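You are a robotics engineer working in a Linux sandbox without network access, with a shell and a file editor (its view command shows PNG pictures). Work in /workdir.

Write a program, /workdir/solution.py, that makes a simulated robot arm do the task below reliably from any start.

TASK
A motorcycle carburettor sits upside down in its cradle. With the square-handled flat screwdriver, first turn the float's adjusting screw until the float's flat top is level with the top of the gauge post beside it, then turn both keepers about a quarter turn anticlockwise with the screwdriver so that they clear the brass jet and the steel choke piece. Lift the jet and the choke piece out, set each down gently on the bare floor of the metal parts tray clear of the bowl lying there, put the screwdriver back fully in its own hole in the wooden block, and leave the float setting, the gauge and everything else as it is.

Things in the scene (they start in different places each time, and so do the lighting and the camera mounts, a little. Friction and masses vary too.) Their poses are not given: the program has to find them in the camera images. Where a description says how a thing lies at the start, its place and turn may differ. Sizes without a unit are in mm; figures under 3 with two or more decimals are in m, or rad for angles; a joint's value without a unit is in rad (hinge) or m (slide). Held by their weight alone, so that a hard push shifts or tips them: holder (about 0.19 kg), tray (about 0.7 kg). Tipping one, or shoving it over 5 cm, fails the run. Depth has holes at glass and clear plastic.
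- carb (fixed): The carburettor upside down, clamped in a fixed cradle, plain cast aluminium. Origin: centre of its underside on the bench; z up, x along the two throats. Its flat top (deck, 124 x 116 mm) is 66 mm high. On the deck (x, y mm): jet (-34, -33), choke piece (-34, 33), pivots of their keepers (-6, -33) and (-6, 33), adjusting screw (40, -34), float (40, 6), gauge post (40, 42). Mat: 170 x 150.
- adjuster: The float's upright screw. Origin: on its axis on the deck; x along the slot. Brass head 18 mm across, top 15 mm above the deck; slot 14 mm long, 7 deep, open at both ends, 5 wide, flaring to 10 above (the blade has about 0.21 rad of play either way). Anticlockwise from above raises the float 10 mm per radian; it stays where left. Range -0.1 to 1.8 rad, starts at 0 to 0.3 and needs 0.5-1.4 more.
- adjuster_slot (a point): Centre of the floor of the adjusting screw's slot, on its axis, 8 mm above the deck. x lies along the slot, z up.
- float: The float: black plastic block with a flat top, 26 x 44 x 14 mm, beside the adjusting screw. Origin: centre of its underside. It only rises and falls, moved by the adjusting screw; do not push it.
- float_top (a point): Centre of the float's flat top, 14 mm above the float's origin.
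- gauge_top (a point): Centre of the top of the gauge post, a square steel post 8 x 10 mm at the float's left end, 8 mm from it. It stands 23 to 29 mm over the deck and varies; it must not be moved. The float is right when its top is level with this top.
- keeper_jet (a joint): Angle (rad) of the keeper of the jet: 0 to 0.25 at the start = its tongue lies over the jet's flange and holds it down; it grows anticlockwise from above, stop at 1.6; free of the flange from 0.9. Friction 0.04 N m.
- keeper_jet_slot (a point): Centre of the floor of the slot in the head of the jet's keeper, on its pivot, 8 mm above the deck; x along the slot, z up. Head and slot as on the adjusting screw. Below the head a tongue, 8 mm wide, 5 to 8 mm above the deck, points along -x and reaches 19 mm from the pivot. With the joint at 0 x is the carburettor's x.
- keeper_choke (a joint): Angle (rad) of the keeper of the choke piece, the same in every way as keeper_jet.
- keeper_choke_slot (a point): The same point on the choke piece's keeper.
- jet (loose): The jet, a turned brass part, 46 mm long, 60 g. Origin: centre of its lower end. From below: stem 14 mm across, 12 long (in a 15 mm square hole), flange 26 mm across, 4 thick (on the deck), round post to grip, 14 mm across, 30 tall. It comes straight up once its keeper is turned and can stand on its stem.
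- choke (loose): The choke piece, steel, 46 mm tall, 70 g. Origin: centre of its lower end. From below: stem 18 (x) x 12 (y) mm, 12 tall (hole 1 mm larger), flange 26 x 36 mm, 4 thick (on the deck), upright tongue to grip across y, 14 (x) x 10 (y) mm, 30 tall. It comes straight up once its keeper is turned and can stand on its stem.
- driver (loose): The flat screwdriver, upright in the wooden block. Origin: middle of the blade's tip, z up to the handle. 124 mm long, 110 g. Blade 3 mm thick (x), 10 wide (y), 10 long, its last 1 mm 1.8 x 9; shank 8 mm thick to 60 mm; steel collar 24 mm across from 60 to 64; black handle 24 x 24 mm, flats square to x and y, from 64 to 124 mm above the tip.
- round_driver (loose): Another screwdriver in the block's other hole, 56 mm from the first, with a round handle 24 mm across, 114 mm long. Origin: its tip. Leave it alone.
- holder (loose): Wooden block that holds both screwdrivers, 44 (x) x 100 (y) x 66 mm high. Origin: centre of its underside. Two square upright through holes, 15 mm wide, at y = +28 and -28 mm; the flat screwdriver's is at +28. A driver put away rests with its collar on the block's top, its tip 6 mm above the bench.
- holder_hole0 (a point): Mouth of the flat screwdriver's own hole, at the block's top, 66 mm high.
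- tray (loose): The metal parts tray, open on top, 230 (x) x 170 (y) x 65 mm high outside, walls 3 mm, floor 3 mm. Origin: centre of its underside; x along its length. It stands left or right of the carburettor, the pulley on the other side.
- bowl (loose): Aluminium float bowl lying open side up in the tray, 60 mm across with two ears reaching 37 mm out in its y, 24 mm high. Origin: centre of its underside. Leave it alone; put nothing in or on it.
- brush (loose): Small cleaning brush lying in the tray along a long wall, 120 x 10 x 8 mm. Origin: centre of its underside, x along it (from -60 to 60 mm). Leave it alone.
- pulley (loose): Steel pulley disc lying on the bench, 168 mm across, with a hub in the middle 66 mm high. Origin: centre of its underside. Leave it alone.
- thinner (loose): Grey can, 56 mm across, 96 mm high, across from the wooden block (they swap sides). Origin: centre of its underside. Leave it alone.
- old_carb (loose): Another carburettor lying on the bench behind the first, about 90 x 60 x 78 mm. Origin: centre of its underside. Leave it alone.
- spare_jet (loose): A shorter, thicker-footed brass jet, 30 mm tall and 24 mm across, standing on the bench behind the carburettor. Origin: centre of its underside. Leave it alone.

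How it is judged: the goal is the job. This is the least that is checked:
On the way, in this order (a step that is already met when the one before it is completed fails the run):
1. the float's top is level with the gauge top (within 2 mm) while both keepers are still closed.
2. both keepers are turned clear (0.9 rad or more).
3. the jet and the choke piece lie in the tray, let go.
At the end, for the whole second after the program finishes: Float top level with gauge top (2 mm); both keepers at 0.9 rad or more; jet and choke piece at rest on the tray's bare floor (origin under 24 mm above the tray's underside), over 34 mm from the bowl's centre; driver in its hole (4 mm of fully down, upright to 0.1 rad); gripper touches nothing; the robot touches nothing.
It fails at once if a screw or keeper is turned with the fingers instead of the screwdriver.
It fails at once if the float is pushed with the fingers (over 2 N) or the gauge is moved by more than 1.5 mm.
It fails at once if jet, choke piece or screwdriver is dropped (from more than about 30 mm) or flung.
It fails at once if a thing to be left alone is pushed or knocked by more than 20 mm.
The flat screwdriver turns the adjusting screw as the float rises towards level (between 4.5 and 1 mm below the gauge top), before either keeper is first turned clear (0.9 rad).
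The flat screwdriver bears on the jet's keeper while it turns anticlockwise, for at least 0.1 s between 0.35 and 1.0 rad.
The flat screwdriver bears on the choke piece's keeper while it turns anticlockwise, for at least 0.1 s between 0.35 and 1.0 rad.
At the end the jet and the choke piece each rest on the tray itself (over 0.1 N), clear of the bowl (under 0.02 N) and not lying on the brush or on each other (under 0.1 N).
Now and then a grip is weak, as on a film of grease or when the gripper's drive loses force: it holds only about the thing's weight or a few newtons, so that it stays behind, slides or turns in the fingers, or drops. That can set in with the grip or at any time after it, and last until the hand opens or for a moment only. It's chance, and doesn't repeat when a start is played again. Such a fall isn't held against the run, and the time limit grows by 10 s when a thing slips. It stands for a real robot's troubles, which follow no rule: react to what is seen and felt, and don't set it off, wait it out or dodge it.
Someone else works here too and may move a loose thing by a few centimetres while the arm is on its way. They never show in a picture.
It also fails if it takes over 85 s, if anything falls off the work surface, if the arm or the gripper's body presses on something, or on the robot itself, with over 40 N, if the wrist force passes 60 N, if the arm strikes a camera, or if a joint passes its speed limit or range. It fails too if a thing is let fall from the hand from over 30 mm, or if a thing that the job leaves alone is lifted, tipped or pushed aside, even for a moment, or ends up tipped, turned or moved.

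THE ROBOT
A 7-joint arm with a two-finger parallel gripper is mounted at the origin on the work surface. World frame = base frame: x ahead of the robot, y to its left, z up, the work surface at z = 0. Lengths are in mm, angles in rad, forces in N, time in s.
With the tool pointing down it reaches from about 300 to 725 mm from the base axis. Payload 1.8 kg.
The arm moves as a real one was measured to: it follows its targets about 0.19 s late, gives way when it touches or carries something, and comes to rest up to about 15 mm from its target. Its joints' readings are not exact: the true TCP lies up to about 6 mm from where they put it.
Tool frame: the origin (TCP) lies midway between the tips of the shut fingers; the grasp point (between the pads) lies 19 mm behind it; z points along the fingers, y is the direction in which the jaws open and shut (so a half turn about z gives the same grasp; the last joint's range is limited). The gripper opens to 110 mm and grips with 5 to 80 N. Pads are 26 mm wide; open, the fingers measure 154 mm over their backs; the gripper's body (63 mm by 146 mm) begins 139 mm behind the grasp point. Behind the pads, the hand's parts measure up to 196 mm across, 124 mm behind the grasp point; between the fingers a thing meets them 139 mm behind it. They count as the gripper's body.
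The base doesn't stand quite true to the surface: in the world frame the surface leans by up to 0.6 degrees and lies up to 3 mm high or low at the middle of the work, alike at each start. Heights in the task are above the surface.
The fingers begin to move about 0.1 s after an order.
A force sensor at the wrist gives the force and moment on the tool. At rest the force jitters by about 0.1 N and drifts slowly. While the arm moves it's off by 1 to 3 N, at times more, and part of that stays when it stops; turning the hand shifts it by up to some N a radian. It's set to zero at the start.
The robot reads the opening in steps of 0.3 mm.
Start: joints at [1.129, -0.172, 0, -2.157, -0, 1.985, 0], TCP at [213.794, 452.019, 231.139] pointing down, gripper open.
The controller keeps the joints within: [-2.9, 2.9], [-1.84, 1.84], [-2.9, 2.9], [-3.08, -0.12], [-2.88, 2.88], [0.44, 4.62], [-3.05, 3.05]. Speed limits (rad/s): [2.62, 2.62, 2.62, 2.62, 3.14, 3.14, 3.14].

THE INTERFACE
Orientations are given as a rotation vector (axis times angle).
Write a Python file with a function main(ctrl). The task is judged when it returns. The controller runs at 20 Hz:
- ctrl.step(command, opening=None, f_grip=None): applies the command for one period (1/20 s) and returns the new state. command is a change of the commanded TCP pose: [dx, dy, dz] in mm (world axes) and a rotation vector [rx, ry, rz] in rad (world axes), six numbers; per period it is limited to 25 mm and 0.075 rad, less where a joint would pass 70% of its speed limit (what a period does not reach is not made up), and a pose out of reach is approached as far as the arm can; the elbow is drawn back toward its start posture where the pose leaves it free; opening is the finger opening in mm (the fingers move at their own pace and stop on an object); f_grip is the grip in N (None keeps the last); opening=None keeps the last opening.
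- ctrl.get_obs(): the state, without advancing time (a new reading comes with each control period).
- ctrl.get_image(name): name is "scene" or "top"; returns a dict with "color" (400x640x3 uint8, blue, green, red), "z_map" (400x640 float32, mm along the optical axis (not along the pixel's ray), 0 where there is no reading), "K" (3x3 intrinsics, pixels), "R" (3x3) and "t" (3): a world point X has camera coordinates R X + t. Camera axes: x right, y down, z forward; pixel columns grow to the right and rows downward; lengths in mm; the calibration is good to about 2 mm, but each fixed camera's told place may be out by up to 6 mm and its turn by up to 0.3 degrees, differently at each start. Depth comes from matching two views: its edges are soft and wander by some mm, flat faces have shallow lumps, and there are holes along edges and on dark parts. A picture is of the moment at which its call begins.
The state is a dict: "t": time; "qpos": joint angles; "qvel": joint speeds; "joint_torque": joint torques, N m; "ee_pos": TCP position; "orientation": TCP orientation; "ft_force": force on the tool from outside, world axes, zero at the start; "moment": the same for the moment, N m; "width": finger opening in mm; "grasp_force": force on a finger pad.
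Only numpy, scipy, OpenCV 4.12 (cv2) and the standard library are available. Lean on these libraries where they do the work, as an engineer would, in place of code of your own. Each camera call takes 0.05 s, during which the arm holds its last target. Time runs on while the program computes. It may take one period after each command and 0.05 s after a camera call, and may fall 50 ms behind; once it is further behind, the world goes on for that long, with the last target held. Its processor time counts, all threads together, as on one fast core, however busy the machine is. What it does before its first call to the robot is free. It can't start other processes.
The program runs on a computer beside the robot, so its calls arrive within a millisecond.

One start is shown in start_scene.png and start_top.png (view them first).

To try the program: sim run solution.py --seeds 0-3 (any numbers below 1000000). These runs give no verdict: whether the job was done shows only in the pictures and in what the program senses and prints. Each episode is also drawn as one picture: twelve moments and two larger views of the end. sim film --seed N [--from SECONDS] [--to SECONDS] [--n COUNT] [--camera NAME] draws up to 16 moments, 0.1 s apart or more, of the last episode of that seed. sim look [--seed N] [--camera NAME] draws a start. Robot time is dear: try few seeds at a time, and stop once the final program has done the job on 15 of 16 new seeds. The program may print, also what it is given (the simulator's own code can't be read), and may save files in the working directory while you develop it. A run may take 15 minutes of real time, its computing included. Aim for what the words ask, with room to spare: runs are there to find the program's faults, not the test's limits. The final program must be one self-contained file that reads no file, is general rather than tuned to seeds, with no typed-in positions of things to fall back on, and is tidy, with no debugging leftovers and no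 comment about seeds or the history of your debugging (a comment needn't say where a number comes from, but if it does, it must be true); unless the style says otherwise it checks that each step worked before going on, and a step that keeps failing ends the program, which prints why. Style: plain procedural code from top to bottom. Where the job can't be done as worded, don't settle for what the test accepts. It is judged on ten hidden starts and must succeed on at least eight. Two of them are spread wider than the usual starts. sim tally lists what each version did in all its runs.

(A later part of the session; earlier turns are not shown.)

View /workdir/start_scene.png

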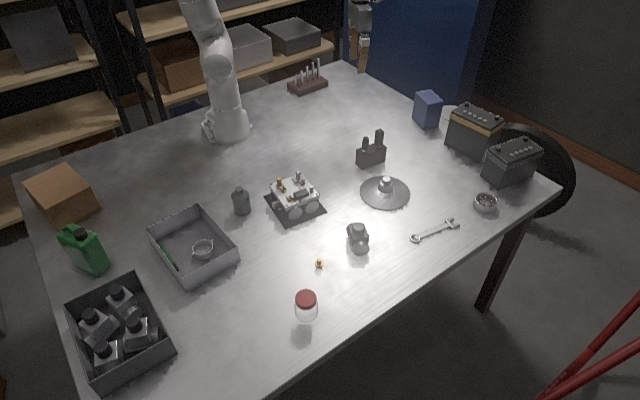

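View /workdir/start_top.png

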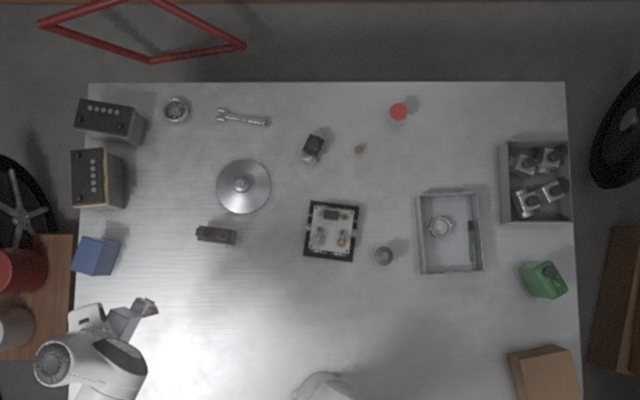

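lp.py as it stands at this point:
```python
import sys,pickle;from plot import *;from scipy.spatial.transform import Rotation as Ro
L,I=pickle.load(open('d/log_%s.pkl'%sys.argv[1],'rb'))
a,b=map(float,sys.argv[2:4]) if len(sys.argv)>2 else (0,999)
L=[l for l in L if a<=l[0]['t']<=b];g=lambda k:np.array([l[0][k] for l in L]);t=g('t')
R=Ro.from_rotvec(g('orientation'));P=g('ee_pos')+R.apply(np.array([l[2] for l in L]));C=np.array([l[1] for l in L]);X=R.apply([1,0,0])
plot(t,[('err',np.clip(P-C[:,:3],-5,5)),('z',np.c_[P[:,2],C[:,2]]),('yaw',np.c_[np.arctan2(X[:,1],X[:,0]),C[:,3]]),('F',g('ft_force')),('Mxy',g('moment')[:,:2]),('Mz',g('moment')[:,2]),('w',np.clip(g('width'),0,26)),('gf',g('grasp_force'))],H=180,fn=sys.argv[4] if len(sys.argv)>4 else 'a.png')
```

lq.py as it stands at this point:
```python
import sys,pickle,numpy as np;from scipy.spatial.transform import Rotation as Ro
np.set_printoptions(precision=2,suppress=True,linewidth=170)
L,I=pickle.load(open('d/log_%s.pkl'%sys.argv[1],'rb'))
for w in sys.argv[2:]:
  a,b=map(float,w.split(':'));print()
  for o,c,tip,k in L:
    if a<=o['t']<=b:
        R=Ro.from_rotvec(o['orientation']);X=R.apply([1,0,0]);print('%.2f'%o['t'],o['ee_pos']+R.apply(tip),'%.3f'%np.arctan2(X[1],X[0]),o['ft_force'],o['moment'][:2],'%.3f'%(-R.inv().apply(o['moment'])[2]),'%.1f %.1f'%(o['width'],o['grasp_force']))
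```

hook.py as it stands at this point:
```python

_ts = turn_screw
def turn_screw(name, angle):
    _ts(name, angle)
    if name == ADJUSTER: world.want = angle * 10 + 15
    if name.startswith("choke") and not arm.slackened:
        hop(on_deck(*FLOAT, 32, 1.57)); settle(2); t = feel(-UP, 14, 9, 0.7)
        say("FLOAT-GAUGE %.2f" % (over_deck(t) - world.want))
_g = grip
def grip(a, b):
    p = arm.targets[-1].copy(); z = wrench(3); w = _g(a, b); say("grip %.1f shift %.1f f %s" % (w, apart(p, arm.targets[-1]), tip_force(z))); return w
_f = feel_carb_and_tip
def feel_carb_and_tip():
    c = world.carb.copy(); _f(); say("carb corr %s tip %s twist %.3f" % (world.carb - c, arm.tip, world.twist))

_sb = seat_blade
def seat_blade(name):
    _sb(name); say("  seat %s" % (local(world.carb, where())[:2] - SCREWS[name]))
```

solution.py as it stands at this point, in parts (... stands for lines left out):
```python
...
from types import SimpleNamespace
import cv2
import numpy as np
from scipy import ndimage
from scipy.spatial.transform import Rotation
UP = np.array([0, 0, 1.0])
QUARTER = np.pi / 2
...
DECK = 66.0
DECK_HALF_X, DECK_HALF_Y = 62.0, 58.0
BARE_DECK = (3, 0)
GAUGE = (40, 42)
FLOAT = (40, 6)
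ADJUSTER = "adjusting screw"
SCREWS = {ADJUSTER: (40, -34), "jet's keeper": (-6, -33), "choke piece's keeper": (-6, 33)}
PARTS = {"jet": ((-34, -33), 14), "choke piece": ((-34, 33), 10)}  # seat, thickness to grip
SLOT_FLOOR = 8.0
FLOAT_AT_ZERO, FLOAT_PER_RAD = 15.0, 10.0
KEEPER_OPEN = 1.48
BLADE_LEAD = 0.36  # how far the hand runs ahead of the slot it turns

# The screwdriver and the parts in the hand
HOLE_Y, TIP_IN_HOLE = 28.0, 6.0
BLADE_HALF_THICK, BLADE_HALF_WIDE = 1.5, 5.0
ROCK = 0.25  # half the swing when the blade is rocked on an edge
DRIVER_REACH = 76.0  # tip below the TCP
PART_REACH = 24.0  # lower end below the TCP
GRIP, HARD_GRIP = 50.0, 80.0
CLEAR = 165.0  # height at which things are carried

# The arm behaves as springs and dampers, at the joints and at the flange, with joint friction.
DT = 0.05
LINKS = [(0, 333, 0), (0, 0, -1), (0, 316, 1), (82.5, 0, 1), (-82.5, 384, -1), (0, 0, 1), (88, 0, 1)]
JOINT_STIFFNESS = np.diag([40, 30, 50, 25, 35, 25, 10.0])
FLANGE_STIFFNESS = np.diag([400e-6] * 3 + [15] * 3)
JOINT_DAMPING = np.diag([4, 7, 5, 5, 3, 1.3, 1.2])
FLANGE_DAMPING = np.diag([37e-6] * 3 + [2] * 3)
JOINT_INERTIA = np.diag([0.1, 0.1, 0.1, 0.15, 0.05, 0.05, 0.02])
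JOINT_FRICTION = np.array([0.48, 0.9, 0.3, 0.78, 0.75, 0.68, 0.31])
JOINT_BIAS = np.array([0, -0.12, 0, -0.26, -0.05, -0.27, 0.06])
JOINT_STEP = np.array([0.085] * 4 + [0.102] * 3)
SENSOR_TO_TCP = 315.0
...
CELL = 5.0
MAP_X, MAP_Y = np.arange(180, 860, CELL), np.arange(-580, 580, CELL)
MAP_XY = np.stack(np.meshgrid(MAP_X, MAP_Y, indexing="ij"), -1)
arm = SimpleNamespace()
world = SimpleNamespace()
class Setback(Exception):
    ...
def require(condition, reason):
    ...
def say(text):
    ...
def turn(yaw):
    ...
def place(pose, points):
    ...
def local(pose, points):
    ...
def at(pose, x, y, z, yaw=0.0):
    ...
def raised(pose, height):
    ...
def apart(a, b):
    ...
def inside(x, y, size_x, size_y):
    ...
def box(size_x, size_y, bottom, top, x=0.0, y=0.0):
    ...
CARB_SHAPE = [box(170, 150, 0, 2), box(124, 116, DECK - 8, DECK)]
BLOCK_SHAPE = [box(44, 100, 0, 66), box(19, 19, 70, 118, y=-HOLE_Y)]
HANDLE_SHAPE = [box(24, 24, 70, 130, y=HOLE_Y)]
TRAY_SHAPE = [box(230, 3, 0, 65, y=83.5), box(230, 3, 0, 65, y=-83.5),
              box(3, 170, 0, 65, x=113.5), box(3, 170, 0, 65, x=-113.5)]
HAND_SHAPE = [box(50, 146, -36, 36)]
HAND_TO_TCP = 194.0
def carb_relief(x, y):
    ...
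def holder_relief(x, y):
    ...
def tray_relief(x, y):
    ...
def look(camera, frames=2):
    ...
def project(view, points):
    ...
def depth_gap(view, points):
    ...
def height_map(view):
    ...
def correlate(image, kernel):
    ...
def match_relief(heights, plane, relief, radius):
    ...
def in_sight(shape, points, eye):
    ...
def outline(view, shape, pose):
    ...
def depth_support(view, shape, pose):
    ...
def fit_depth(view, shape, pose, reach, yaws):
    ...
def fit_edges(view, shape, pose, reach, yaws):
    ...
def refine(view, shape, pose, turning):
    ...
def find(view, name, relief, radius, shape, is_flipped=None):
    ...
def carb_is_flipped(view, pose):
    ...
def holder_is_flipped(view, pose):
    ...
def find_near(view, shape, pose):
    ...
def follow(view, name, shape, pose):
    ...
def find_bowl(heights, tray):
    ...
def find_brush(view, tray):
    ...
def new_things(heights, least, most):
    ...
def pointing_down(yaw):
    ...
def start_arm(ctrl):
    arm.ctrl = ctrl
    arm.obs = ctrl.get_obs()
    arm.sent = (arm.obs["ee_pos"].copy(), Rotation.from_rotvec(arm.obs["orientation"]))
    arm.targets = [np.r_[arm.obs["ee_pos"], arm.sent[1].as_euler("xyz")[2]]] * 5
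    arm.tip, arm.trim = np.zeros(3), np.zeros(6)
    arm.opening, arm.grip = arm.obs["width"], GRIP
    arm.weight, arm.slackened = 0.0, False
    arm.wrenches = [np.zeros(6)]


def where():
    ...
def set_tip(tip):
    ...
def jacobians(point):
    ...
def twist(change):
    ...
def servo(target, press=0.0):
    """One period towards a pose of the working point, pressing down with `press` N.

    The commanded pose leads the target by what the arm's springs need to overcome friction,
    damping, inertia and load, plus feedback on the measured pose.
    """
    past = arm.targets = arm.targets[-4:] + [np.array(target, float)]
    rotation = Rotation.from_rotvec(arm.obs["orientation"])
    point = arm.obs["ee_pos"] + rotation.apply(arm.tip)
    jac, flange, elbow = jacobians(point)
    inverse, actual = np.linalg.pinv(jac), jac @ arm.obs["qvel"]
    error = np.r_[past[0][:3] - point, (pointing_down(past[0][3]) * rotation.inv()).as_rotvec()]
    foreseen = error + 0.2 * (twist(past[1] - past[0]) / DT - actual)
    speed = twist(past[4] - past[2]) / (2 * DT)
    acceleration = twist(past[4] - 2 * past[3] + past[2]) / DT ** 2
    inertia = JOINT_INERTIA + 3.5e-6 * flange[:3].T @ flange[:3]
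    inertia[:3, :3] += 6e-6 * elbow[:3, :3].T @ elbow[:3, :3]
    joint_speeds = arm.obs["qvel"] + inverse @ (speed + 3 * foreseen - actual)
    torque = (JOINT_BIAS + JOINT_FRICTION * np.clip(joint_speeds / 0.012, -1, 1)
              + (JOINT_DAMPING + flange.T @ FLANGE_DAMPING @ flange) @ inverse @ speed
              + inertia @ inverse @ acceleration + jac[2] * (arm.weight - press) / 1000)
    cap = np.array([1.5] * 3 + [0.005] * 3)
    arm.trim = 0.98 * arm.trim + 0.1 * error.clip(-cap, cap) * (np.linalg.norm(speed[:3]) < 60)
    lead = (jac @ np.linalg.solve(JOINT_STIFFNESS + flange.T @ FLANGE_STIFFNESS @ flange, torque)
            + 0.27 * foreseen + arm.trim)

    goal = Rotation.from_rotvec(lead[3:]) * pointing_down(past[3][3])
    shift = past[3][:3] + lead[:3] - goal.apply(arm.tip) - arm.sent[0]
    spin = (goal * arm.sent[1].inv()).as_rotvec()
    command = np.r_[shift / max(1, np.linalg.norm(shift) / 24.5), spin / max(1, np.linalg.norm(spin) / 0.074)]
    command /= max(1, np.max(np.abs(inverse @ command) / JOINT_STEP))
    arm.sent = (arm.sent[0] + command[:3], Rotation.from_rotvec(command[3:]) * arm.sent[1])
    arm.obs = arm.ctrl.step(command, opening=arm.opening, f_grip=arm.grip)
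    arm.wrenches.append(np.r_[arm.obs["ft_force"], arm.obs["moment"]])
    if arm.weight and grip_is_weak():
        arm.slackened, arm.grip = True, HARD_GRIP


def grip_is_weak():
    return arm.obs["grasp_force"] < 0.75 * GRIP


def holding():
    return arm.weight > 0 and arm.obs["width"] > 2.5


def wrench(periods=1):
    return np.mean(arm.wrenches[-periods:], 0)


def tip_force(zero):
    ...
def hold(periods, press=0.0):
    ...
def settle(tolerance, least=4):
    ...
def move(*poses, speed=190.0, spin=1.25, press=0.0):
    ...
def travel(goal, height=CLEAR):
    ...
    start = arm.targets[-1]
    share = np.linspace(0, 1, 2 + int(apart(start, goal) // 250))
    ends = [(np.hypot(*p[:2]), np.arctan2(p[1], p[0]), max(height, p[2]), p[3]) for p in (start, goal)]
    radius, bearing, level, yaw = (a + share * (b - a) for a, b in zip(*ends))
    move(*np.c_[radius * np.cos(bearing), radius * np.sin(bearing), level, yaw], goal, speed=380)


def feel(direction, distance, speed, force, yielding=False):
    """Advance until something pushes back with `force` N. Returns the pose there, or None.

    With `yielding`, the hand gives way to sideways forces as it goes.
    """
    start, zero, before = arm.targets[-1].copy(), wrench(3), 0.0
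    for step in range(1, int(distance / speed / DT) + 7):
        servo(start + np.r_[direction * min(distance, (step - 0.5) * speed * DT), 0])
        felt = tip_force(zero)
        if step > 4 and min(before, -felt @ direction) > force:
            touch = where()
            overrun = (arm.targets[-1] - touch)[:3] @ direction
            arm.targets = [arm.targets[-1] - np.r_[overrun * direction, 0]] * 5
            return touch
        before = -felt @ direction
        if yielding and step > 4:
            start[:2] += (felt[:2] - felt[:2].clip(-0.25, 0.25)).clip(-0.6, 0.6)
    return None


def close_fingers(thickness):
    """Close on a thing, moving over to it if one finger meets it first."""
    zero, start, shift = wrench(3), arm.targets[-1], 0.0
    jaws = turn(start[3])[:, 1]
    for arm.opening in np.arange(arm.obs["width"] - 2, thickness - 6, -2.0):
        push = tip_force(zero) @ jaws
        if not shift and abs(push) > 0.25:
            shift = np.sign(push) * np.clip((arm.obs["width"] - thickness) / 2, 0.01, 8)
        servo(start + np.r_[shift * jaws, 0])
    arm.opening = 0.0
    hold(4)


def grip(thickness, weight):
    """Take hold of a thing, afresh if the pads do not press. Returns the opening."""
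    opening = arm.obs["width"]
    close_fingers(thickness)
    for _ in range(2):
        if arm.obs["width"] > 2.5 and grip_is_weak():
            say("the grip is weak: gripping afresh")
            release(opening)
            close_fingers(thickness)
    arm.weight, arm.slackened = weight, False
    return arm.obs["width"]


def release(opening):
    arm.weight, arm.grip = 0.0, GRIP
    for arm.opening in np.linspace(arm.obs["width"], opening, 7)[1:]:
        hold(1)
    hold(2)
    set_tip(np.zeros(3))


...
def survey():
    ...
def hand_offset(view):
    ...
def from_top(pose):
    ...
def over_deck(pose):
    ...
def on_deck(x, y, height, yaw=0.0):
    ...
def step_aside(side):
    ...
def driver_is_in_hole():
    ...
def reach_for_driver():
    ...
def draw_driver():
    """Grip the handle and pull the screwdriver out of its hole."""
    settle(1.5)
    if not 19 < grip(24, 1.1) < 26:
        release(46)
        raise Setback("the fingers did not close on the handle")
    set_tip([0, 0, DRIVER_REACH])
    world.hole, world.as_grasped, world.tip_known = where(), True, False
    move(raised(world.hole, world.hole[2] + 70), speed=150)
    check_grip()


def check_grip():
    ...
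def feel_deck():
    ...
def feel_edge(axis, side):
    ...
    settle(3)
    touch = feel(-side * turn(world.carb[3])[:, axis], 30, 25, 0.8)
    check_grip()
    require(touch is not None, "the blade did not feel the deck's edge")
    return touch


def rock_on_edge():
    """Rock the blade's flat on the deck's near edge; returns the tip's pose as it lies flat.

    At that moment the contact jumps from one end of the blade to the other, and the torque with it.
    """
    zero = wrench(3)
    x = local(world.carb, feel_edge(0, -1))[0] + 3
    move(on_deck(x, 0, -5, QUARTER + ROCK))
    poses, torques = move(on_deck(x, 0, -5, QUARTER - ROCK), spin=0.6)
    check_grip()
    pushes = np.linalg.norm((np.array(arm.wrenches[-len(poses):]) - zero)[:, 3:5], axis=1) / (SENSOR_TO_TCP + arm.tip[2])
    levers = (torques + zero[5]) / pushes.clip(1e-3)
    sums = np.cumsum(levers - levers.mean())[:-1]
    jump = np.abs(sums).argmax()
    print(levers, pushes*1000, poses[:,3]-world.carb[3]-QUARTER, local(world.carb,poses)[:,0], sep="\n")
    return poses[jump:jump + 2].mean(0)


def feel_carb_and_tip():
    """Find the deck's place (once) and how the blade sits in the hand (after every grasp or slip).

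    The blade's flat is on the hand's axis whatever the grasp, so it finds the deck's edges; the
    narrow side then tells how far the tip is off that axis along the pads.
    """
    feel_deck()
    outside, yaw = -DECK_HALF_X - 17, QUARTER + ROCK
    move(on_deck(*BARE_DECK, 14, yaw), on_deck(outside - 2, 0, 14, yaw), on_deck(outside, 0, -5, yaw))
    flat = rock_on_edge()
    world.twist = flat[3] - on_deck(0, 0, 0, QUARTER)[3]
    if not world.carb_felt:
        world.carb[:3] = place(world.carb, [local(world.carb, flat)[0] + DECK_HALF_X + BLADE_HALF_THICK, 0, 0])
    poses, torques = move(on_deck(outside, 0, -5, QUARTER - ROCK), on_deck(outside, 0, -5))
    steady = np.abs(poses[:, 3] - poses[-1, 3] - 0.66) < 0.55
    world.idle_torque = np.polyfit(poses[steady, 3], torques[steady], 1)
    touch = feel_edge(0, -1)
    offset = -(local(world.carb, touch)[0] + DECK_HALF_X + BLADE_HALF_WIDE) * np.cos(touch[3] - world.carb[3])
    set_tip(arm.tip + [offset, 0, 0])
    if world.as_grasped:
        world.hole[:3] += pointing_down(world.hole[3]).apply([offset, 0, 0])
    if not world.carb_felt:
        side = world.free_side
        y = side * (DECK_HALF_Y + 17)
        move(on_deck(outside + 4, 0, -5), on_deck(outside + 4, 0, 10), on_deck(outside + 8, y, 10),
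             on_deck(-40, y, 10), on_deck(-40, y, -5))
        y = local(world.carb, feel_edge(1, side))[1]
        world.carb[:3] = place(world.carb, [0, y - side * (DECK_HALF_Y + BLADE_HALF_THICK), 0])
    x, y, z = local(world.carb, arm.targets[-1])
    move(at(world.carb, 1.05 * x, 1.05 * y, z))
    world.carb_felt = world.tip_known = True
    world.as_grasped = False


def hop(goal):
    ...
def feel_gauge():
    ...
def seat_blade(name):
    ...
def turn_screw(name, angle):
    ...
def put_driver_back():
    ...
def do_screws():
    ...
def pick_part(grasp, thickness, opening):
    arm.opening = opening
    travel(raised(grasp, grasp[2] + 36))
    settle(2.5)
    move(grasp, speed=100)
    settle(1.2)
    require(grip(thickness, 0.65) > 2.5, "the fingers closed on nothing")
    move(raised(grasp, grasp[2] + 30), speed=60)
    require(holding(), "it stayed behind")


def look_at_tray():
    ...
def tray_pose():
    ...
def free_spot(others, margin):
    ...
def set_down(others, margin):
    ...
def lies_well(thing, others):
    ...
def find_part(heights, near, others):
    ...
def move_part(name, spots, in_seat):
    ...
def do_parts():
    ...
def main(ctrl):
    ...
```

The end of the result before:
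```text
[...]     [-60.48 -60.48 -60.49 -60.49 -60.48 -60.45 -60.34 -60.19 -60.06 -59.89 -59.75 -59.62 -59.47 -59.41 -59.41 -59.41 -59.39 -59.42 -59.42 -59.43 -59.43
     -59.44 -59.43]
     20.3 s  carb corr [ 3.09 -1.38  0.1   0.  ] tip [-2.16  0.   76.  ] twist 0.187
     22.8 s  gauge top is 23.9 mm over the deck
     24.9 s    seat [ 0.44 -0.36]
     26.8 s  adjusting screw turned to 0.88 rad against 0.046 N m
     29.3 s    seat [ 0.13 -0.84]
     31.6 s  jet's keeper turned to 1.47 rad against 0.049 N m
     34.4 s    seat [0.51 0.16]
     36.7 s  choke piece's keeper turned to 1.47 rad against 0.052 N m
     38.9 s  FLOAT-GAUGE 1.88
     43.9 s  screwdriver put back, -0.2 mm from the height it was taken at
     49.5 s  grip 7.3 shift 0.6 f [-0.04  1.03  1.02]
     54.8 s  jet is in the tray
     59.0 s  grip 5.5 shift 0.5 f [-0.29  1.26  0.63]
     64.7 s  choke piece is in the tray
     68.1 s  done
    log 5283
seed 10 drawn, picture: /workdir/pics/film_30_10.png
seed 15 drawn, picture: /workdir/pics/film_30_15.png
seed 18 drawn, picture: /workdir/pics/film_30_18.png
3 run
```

```bash
cd /workdir; sim film --seed 15 --from 60 --to 68.7 --n 12; cp pics/film_30_15.png keep15.png; sed -i 's/feel_edge(0, -1))\[0\] + 3/feel_edge(0, -1))[0] + 8/' solution.py; cat solution.py hook.py wrap.py > dev.py; python3 lp.py 4888 58 68; sim run dev.py --seeds 15,10,18,19 | grep -v "drawn"; ls -t pics | head
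```

View /workdir/keep15.png

View /workdir/a.png

```text
picture: /workdir/pics/part_0_15.png
seed 15: ran (78.98 s, 0.78 s of it while the program computed)
  peaks (forces smoothed over 0.04 s; joint_speed as a share of its limit): {'wrist_N': 10.32, 'joint_speed': 0.64}
  printed:
      6.3 s  grip 22.5 shift 0.0 f [ 0.07 -0.14 -0.22]
    [ 4.92  5.78  5.87  5.5   3.72 -1.77 -0.56  5.61  5.37  4.51 11.75 10.43  5.52  7.61 15.88  3.54  2.71 -1.22  6.17 12.07  1.93  1.82 10.13]
    [3.57 3.51 3.69 3.72 3.24 2.3  1.68 2.19 2.18 1.68 1.46 1.49 1.48 1.4  1.37 1.31 1.18 1.35 1.3  1.37 1.32 1.23 1.34]
    [ 0.25  0.25  0.25  0.25  0.24  0.22  0.2   0.18  0.15  0.12  0.09  0.06  0.03 -0.   -0.03 -0.06 -0.09 -0.12 -0.15 -0.18 -0.2  -0.22 -0.23]
    [-62.53 -62.55 -62.53 -62.52 -62.5  -62.54 -62.44 -62.1  -61.79 -61.55 -61.27 -60.94 -60.62 -60.31 -59.99 -59.79 -59.72 -59.63 -59.55 -59.47 -59.41
     -59.38 -59.33]
     20.4 s  carb corr [ 1.88 -2.21 -2.02  0.  ] tip [-7.78  0.   76.  ] twist 0.102
     22.8 s  gauge top is 27.8 mm over the deck
     24.8 s    seat [ 0.19 -0.02]
     27.0 s  adjusting screw turned to 1.27 rad against 0.057 N m
     29.8 s    seat [ 0.45 -1.  ]
     32.1 s  jet's keeper turned to 1.46 rad against 0.044 N m
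     35.1 s    seat [ 0.74 -0.22]
     37.4 s  choke piece's keeper turned to 1.46 rad against 0.048 N m
     39.2 s  FLOAT-GAUGE 1.87
     44.9 s  screwdriver put back, -0.2 mm from the height it was taken at
     50.4 s  the grip is weak: gripping afresh
     51.5 s  grip 7.3 shift 0.6 f [ 0.01  0.01 -0.49]
     57.2 s  jet is in the tray
     61.4 s  grip 5.3 shift 0.5 f [-0.22  1.65 -0.33]
     62.2 s  setback with the choke piece: it stayed behind
     69.1 s  grip 5.3 shift 1.6 f [-0.19 -0.23  0.1 ]
     74.5 s  choke piece is in the tray
     77.6 s  done
    log 4888
seed 10: ran (69.78 s, 0.88 s of it while the program computed)
  peaks (forces smoothed over 0.04 s; joint_speed as a share of its limit): {'wrist_N': 10.24, 'joint_speed': 0.55}
  printed:
      6.4 s  grip 23.1 shift 0.0 f [ 0.16 -0.22 -0.19]
    [  6.01   5.81   4.8    4.56   2.82   3.81   4.95   4.54   0.79   3.9    4.28   2.52   1.05   0.67  -0.8   -1.95  -6.45  -7.34  -8.45  -6.09  -9.82
     -10.94  -6.77]
    [3.36 3.24 3.24 3.16 2.89 2.42 2.01 1.95 1.95 1.87 1.76 1.72 1.61 1.54 1.52 1.52 1.65 1.67 1.72 1.83 1.91 1.96 1.99]
    [ 0.25  0.25  0.25  0.25  0.24  0.22  0.2   0.17  0.15  0.12  0.09  0.06  0.03 -0.   -0.03 -0.06 -0.09 -0.12 -0.15 -0.18 -0.2  -0.22 -0.23]
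    [-62.67 -62.72 -62.73 -62.74 -62.73 -62.7  -62.63 -62.44 -62.2  -61.99 -61.78 -61.56 -61.34 -61.13 -60.89 -60.7  -60.57 -60.55 -60.55 -60.54 -60.54
     -60.56 -60.55]
     19.8 s  carb corr [ 2.19 -1.95 -1.38  0.  ] tip [-3.18  0.   76.  ] twist -0.016
     22.5 s  gauge top is 24.4 mm over the deck
     24.7 s    seat [ 0.25 -0.34]
     26.6 s  adjusting screw turned to 0.93 rad against 0.061 N m
     29.1 s    seat [-0.07 -0.93]
     31.5 s  jet's keeper turned to 1.47 rad against 0.065 N m
     34.6 s    seat [ 0.27 -0.25]
     37.0 s  choke piece's keeper turned to 1.46 rad against 0.064 N m
     38.4 s  FLOAT-GAUGE 6.24
     43.6 s  screwdriver put back, -0.2 mm from the height it was taken at
     49.1 s  grip 10.2 shift 0.6 f [-0.31  0.15  1.55]
     55.1 s  jet is in the tray
     59.3 s  grip 7.6 shift 0.5 f [-0.04  0.33  1.17]
     65.0 s  choke piece is in the tray
     68.4 s  done
    log 6447
seed 18: ran (68.67 s, 0.87 s of it while the program computed)
  peaks (forces smoothed over 0.04 s; joint_speed as a share of its limit): {'wrist_N': 9.95, 'joint_speed': 0.5}
  printed:
      5.9 s  grip 21.9 shift 4.6 f [0.18 0.14 0.24]
    [ 7.78  5.56  5.64  6.47  0.48  2.64  2.69  2.14  6.3   6.61  7.56  5.65  9.81  0.01 -0.57 -0.81 -0.94 -2.65 -2.23  0.18  3.42 -0.31 -0.85]
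    [3.52 3.6  3.54 3.46 3.25 2.86 2.45 2.4  2.43 2.33 2.22 2.21 2.28 2.71 3.2  3.52 3.82 4.11 4.37 4.63 4.86 4.97 5.07]
    [ 0.25  0.25  0.25  0.25  0.24  0.22  0.2   0.17  0.14  0.12  0.09  0.06  0.03 -0.   -0.03 -0.06 -0.09 -0.12 -0.15 -0.18 -0.2  -0.22 -0.23]
    [-58.75 -58.77 -58.76 -58.76 -58.76 -58.73 -58.67 -58.52 -58.34 -58.17 -58.02 -57.85 -57.69 -57.62 -57.62 -57.62 -57.62 -57.63 -57.62 -57.64 -57.64
     -57.64 -57.63]
     19.0 s  carb corr [ 5.7  -1.53  0.38  0.  ] tip [-1.79  0.   76.  ] twist 0.012
     21.5 s  gauge top is 23.8 mm over the deck
     23.5 s    seat [ 0.37 -0.73]
     25.4 s  adjusting screw turned to 0.87 rad against 0.045 N m
     28.2 s    seat [ 0.47 -1.17]
     30.5 s  jet's keeper turned to 1.47 rad against 0.054 N m
     33.3 s    seat [ 0.46 -0.1 ]
     35.6 s  choke piece's keeper turned to 1.47 rad against 0.051 N m
     38.1 s  FLOAT-GAUGE 0.05
     43.1 s  screwdriver put back, -0.3 mm from the height it was taken at
     48.7 s  grip 10.2 shift 0.6 f [-0.12  0.16  1.32]
     54.0 s  jet is in the tray
     58.2 s  grip 7.3 shift 0.5 f [-0.48  2.27  0.53]
     63.9 s  choke piece is in the tray
     67.2 s  done
    log 5283
seed 19: ran (67.71 s, 0.91 s of it while the program computed)
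  peaks (forces smoothed over 0.04 s; joint_speed as a share of its limit): {'wrist_N': 9.71, 'joint_speed': 0.55}
  printed:
      5.9 s  grip 22.5 shift 0.0 f [ 0.19 -0.1   0.16]
    [ 0.4   1.78  0.55  0.17 -0.45  1.63  0.54  0.85  2.14  1.06  1.2   0.07  4.58 -0.61 -1.43 -2.9  -7.5  -6.48 -5.53 -6.79 -5.66 -5.02 -4.88]
    [4.4  4.43 4.42 4.17 3.8  3.36 2.84 2.58 2.7  2.58 2.52 2.47 2.43 2.39 2.36 2.58 2.96 3.3  3.64 3.83 4.03 4.21 4.38]
    [ 0.25  0.25  0.25  0.25  0.24  0.22  0.2   0.17  0.14  0.12  0.09  0.06  0.03 -0.   -0.03 -0.06 -0.09 -0.12 -0.15 -0.18 -0.2  -0.22 -0.23]
    [-61.39 -61.4  -61.39 -61.4  -61.38 -61.38 -61.34 -61.22 -61.03 -60.86 -60.7  -60.53 -60.35 -60.18 -60.02 -59.88 -59.86 -59.84 -59.82 -59.83 -59.81
     -59.82 -59.78]
     18.9 s  carb corr [ 3.5  -3.44 -0.64  0.  ] tip [-1.54  0.   76.  ] twist -0.017
     21.4 s  gauge top is 23.9 mm over the deck
     23.5 s    seat [ 0.79 -0.81]
     25.4 s  adjusting screw turned to 0.88 rad against 0.047 N m
     27.8 s    seat [ 0.87 -0.31]
     30.1 s  jet's keeper turned to 1.47 rad against 0.063 N m
     33.0 s    seat [ 1.04 -0.27]
     35.3 s  choke piece's keeper turned to 1.47 rad against 0.056 N m
     37.7 s  FLOAT-GAUGE 0.39
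     42.3 s  screwdriver put back, -0.2 mm from the height it was taken at
     47.6 s  grip 10.2 shift 0.0 f [0.   1.13 0.56]
     53.0 s  jet is in the tray
     57.2 s  grip 7.6 shift 0.5 f [-0.13  0.12  1.14]
     63.1 s  choke piece is in the tray
     66.3 s  done
    log 3969
4 run
film_34_19.png
film_34_18.png
film_34_15.png
film_34_10.png
part_0_15.png
film_30_18.png
film_30_15.png
film_30_10.png
film_27_18.png
film_27_17.png
```

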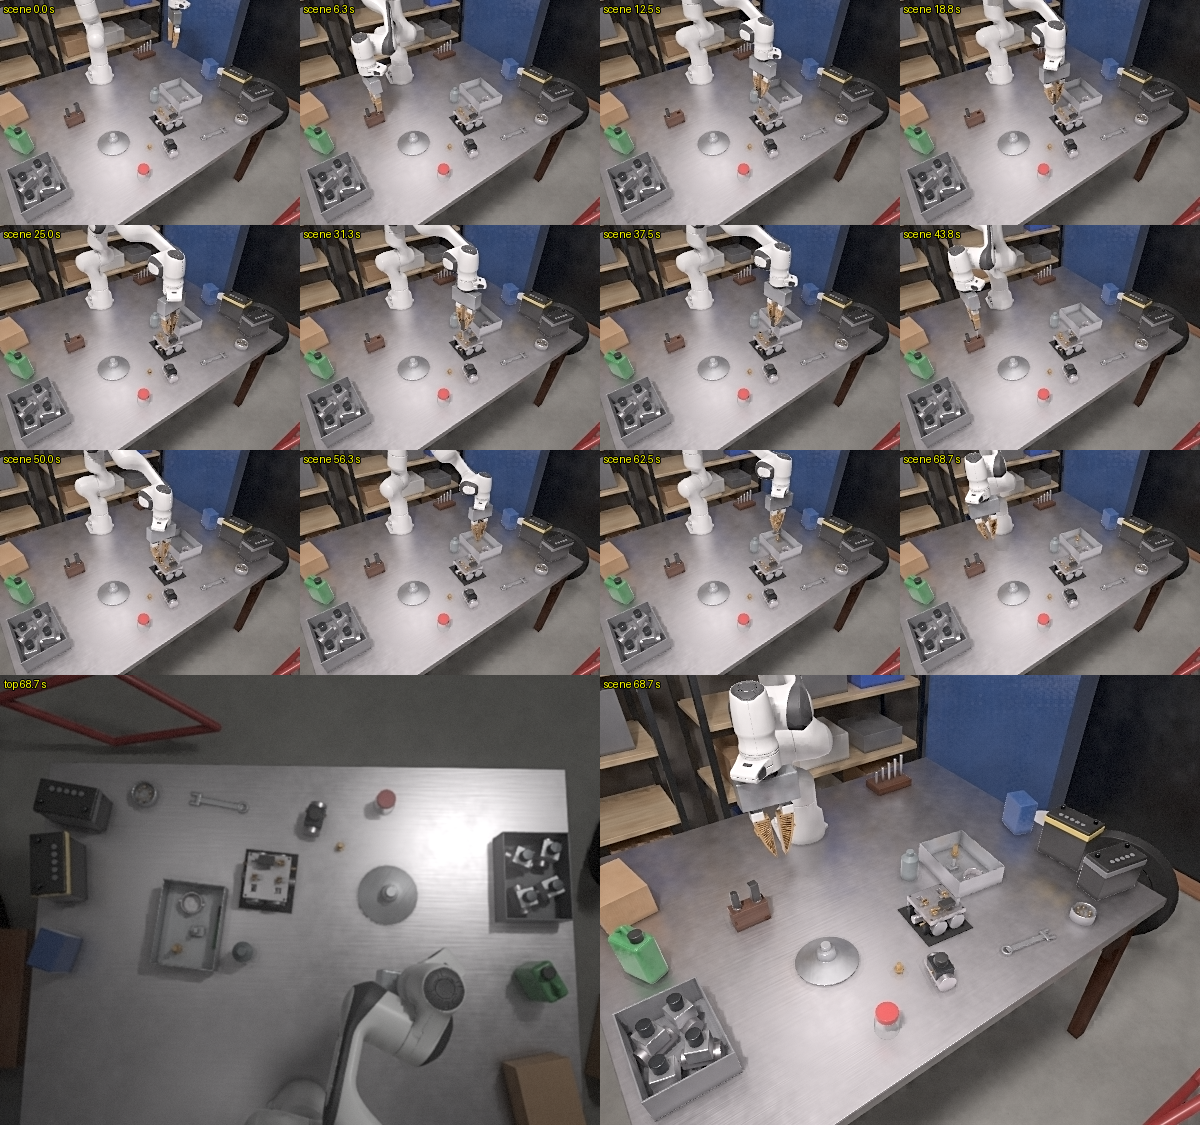

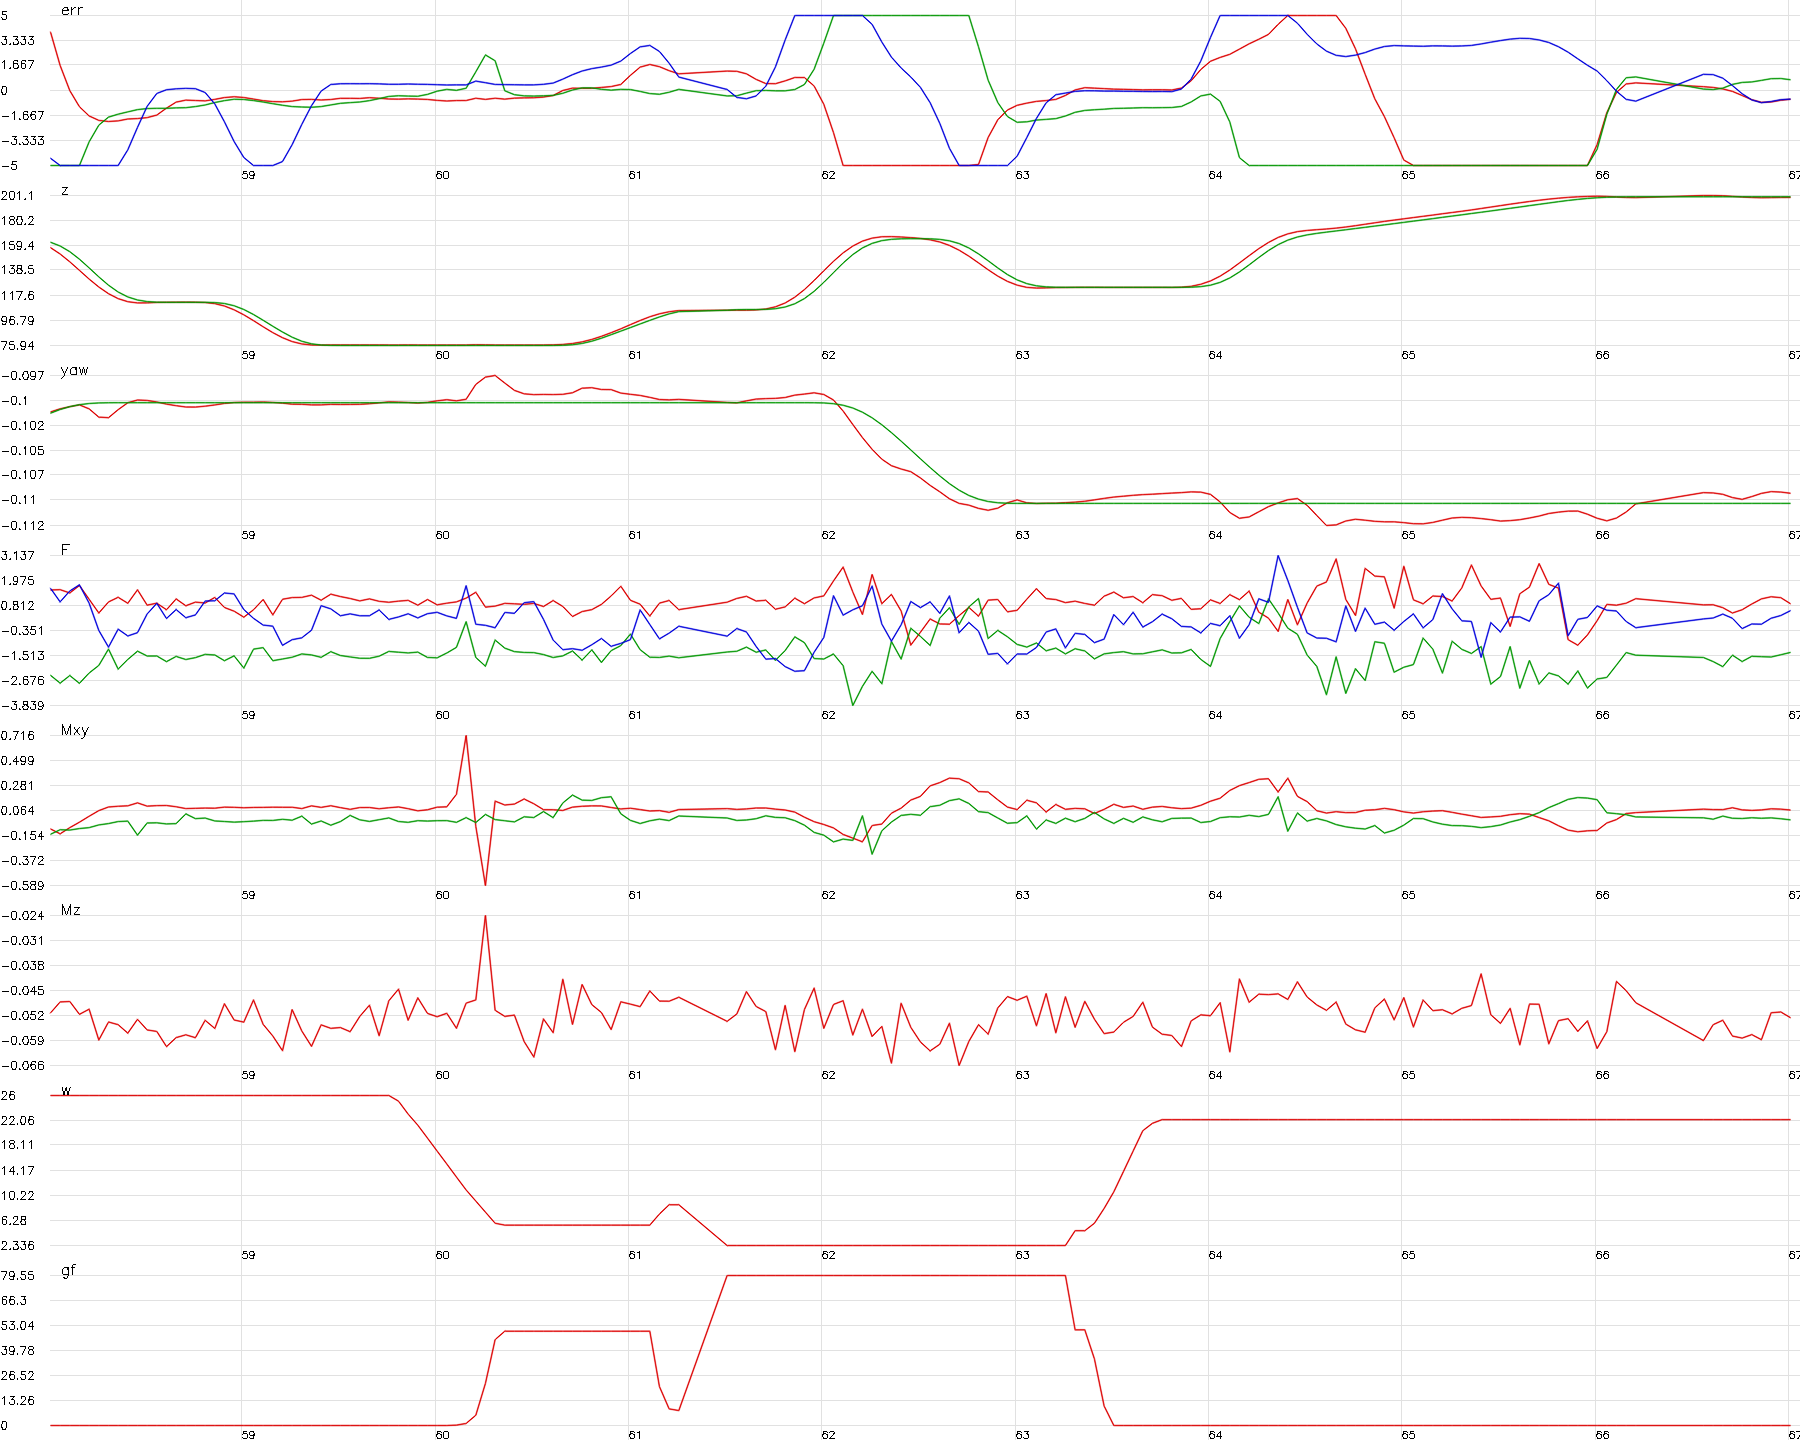

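```bash
cd /workdir; python3 lq.py 4888 61.3:62.4 | awk '{print $1,$(NF-1),$NF}' | tr '\n' ';'; python3 - <<'E'
s=open('solution.py').read()
def rep(a,b,n=1):
    global s
    assert s.count(a)>=1,a
    s=s.replace(a,b)
a=s.index("def rock_on_edge");b=s.index("def feel_carb_and_tip")
s=s[:a]+'''def rock_on_edge():
    """Rock the blade's flat on the deck's near edge. Returns the tip's x and yaw as it lies flat.

    There the contact jumps from one end of the blade to the other, which puts a kink in the tip's path.
    """
    pressed = local(world.carb, feel_edge(0, -1))[0] + 8
    move(on_deck(pressed, 0, -5, QUARTER + ROCK))
    poses, _ = move(on_deck(pressed, 0, -5, QUARTER - ROCK), spin=0.6)
    check_grip()
    yaws = poses[:, 3] - on_deck(0, 0, 0, QUARTER)[3]
    rocking = np.abs(yaws) < ROCK - 0.025
    yaws, xs = yaws[rocking], local(world.carb, poses[rocking])[:, 0]
    kinks = np.linspace(-0.17, 0.17, 69)
    fits = [np.linalg.lstsq(np.c_[np.ones_like(yaws), yaws - kink, np.abs(yaws - kink)], xs, rcond=None)
            for kink in kinks]
    best = np.argmin([misfit.sum() if misfit.size else np.inf for _, misfit, _, _ in fits])
    x, _, sharpness = fits[best][0]
    require(0.4 < -sharpness / BLADE_HALF_WIDE < 1.5, "the blade did not rock on the deck's edge")
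    return x, kinks[best]


'''+s[b:]
rep('''    flat = rock_on_edge()
    world.twist = flat[3] - on_deck(0, 0, 0, QUARTER)[3]
''','''    x, world.twist = rock_on_edge()
''')
rep("[local(world.carb, flat)[0] + DECK_HALF_X","[x + DECK_HALF_X")
rep("ROCK = 0.25","ROCK = 0.27")
a=s.index("def feel(");b=s.index("def close_fingers")
s=s[:a]+'''def feel(direction, distance, speed, force, yielding=False):
    """Advance until something stops the tip and pushes back with `force` N. Returns the pose there, or None.

    With `yielding`, the hand gives way to sideways forces as it goes.
    """
    start, zero = arm.targets[-1].copy(), wrench(3)
    touch, push = where(), 0.0
    for step in range(1, int(distance / speed / DT) + 7):
        servo(start + np.r_[direction * min(distance, (step - 0.5) * speed * DT), 0])
        last_touch, last_push = touch, push
        touch, felt = where(), tip_force(zero)
        push = -felt @ direction
        stalled = (touch - last_touch)[:3] @ direction < 0.35 * speed * DT
        if step > 4 and stalled and min(push, last_push) > force:
            overrun = (arm.targets[-1] - touch)[:3] @ direction
            arm.targets = [arm.targets[-1] - np.r_[overrun * direction, 0]] * 5
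            return touch
        if yielding and step > 4:
            start[:2] += (felt[:2] - felt[:2].clip(-0.25, 0.25)).clip(-0.6, 0.6)
    return None


'''+s[b:]
rep("GRIP, HARD_GRIP = 50.0, 80.0\n","DRIVER_GRIP, PART_GRIP = 50.0, 30.0\nHARDER = 1.6  # by how much a grip that slackens is tightened\n")
rep('''    arm.opening, arm.grip = arm.obs["width"], GRIP
''','''    arm.opening, arm.grip = arm.obs["width"], DRIVER_GRIP
''')
rep("f_grip=arm.grip)","f_grip=arm.grip * (HARDER if arm.tightened else 1))")
rep("arm.weight, arm.slackened = 0.0, False","arm.weight, arm.slackened, arm.tightened = 0.0, False, False")
rep("arm.slackened, arm.grip = True, HARD_GRIP","arm.slackened = arm.tightened = True")
rep("< 0.75 * GRIP","< 0.75 * arm.grip")
rep('''def holding():
    return arm.weight > 0 and arm.obs["width"] > 2.5
''','''def fingers_are_empty():
    return arm.obs["width"] < 1.5 and arm.obs["grasp_force"] < 2


def holding():
    return arm.weight > 0 and not fingers_are_empty()
''')
rep('''def grip(thickness, weight):
    """Take hold of a thing, afresh if the pads do not press. Returns the opening."""
    opening = arm.obs["width"]
''','''def grip(thickness, weight, force):
    """Take hold of a thing, afresh if the pads do not press."""
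    opening, arm.grip = arm.obs["width"], force
''')
rep('''if arm.obs["width"] > 2.5 and grip_is_weak():''','''if grip_is_weak() and not fingers_are_empty():''')
rep('''    arm.weight, arm.slackened = weight, False
    return arm.obs["width"]
''','''    arm.weight, arm.slackened = weight, False
''')
rep("arm.weight, arm.grip = 0.0, GRIP","arm.weight, arm.tightened = 0.0, False")
rep('''    if not 19 < grip(24, 1.1) < 26:''','''    grip(24, 1.1, DRIVER_GRIP)
    if not 19 < arm.obs["width"] < 26:''')
rep('''    require(grip(thickness, 0.65) > 2.5, "the fingers closed on nothing")''','''    grip(thickness, 0.65, PART_GRIP)
    require(holding(), "the fingers closed on nothing")''')
rep('''    move(raised(grasp, grasp[2] + 30), speed=60)
''','''    move(raised(grasp, grasp[2] + 30), speed=60)
    hold(2)
''')
open('solution.py','w').write(s)
h=open('hook.py').read().replace("def grip(a, b):","def grip(a, b, c):").replace("w = _g(a, b);","_g(a, b, c); w = arm.obs['width'];").replace("; return w","")
open('hook.py','w').write(h)
E
cat solution.py hook.py wrap.py > dev.py; sim run dev.py --seeds 15,10,20,21,22,23 | grep -v "drawn\|seat"
```

```text
seed 15: ran (72.46 s, 0.71 s of it while the program computed)
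  peaks (forces smoothed over 0.04 s; joint_speed as a share of its limit): {'wrist_N': 10.46, 'joint_speed': 0.64}
  printed:
      6.2 s  grip 22.8 shift 0.6 f [ 0.11 -0.05 -0.74]
     20.3 s  carb corr [ 4.64 -2.4  -2.35  0.  ] tip [-5.67  0.   76.  ] twist -0.085
     22.8 s  gauge top is 27.8 mm over the deck
     27.0 s  adjusting screw turned to 1.27 rad against 0.062 N m
     32.5 s  jet's keeper turned to 1.46 rad against 0.059 N m
     37.7 s  choke piece's keeper turned to 1.47 rad against 0.058 N m
     39.8 s  FLOAT-GAUGE 0.18
     45.5 s  screwdriver put back, -0.3 mm from the height it was taken at
     50.9 s  the grip is weak: gripping afresh
     52.1 s  grip 9.1 shift 0.6 f [-0.02 -0.05 -0.39]
     58.0 s  jet is in the tray
     62.2 s  grip 6.7 shift 0.5 f [-0.35  1.68  0.57]
     68.0 s  choke piece is in the tray
     71.1 s  done
    log 4888
seed 10: ran (72.15 s, 0.85 s of it while the program computed)
  peaks (forces smoothed over 0.04 s; joint_speed as a share of its limit): {'wrist_N': 10.27, 'joint_speed': 0.55}
  printed:
      6.4 s  grip 23.1 shift 1.6 f [-0.38 -0.2   1.02]
     19.9 s  carb corr [ 3.19 -1.85 -1.78  0.  ] tip [-2.43  0.   76.  ] twist -0.080
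     22.7 s  gauge top is 24.4 mm over the deck
     26.9 s  adjusting screw turned to 0.93 rad against 0.058 N m
     32.9 s  jet's keeper turned to 1.46 rad against 0.068 N m
     38.2 s  choke piece's keeper turned to 1.46 rad against 0.069 N m
     40.5 s  FLOAT-GAUGE 0.00
     45.7 s  screwdriver put back, -0.2 mm from the height it was taken at
     51.2 s  grip 10.8 shift 0.6 f [-0.23  0.18  1.16]
     57.2 s  jet is in the tray
     61.5 s  grip 7.9 shift 0.5 f [-0.12  2.01  1.16]
     67.4 s  choke piece is in the tray
     70.7 s  done
    log 6447
seed 20: ran (69.24 s, 0.94 s of it while the program computed)
  peaks (forces smoothed over 0.04 s; joint_speed as a share of its limit): {'wrist_N': 8.77, 'joint_speed': 0.46}
  printed:
      4.7 s  grip 22.2 shift 1.6 f [-0.35 -0.08  0.01]
     17.8 s  carb corr [ 4.94  0.87 -4.04  0.  ] tip [ 2.25  0.   76.  ] twist -0.045
     20.1 s  gauge top is 26.1 mm over the deck
     24.2 s  adjusting screw turned to 1.10 rad against 0.055 N m
     29.1 s  jet's keeper turned to 1.47 rad against 0.049 N m
     34.7 s  choke piece's keeper turned to 1.47 rad against 0.057 N m
     37.5 s  FLOAT-GAUGE -0.42
     42.1 s  screwdriver put back, -0.2 mm from the height it was taken at
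     47.3 s  grip 10.8 shift 0.0 f [-0.15  0.15  0.04]
     53.3 s  jet is in the tray
     57.7 s  grip 7.9 shift 0.5 f [-0.18  0.08 -0.21]
     64.1 s  choke piece is in the tray
     67.8 s  done
    log 5592
seed 21: ran (67.71 s, 0.66 s of it while the program computed)
  peaks (forces smoothed over 0.04 s; joint_speed as a share of its limit): {'wrist_N': 8.9, 'joint_speed': 0.58}
  printed:
      4.8 s  grip 21.9 shift 0.0 f [ 0.09 -0.04 -0.01]
     18.1 s  carb corr [ 4.26 -3.04 -3.    0.  ] tip [ 0.43  0.   76.  ] twist -0.055
     20.5 s  gauge top is 26.7 mm over the deck
     24.6 s  adjusting screw turned to 1.16 rad against 0.069 N m
     29.6 s  jet's keeper turned to 1.47 rad against 0.063 N m
     34.7 s  choke piece's keeper turned to 1.47 rad against 0.070 N m
     37.2 s  FLOAT-GAUGE -0.72
     42.3 s  screwdriver put back, -0.3 mm from the height it was taken at
     47.8 s  grip 10.8 shift 0.0 f [-0.21  0.62 -0.59]
     53.7 s  jet is in the tray
     57.9 s  grip 7.9 shift 0.5 f [-0.17  1.49 -0.62]
     63.2 s  choke piece is in the tray
     66.3 s  done
    log 2781
seed 22: ran (69.23 s, 0.83 s of it while the program computed)
  peaks (forces smoothed over 0.04 s; joint_speed as a share of its limit): {'wrist_N': 9.64, 'joint_speed': 0.6}
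  printed:
      6.2 s  grip 22.5 shift 0.0 f [-0.04 -0.04  0.55]
     19.7 s  carb corr [ 3.04 -0.67  0.13  0.  ] tip [-2.57  0.   76.  ] twist -0.030
     21.9 s  gauge top is 27.2 mm over the deck
     26.3 s  adjusting screw turned to 1.21 rad against 0.060 N m
     31.4 s  jet's keeper turned to 1.47 rad against 0.055 N m
     36.6 s  choke piece's keeper turned to 1.47 rad against 0.054 N m
     38.5 s  FLOAT-GAUGE -0.14
     43.7 s  screwdriver put back, -0.2 mm from the height it was taken at
     48.8 s  grip 10.8 shift 1.6 f [-0.19  0.2   0.75]
     54.6 s  jet is in the tray
     58.7 s  grip 6.7 shift 1.6 f [-0.4   0.27  1.05]
     64.5 s  choke piece is in the tray
     67.8 s  done
    log 1545
seed 23: ran (69.74 s, 0.64 s of it while the program computed)
  peaks (forces smoothed over 0.04 s; joint_speed as a share of its limit): {'wrist_N': 10.28, 'joint_speed': 0.55}
  printed:
      5.8 s  grip 22.2 shift 0.0 f [ 0.04 -0.01  0.1 ]
      6.6 s  setback: the grip on the screwdriver slackened
     20.0 s  carb corr [0.97 1.84 0.   0.  ] tip [-1.8  0.  77.9] twist -0.005
     22.7 s  gauge top is 25.1 mm over the deck
     26.7 s  adjusting screw turned to 1.00 rad against 0.050 N m
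     31.6 s  jet's keeper turned to 1.47 rad against 0.058 N m
     36.7 s  choke piece's keeper turned to 1.47 rad against 0.056 N m
     38.9 s  FLOAT-GAUGE 0.11
     44.0 s  screwdriver put back, -0.1 mm from the height it was taken at
     49.2 s  grip 8.8 shift 0.0 f [-0.24  0.13  1.52]
     55.1 s  jet is in the tray
     59.3 s  grip 6.7 shift 0.5 f [-0.22  0.05 -0.65]
     65.1 s  choke piece is in the tray
     68.4 s  done
    log 6217
6 run
awk: cmd. line:1: (FILENAME=- FNR=1) fatal: attempt to access field -1
```

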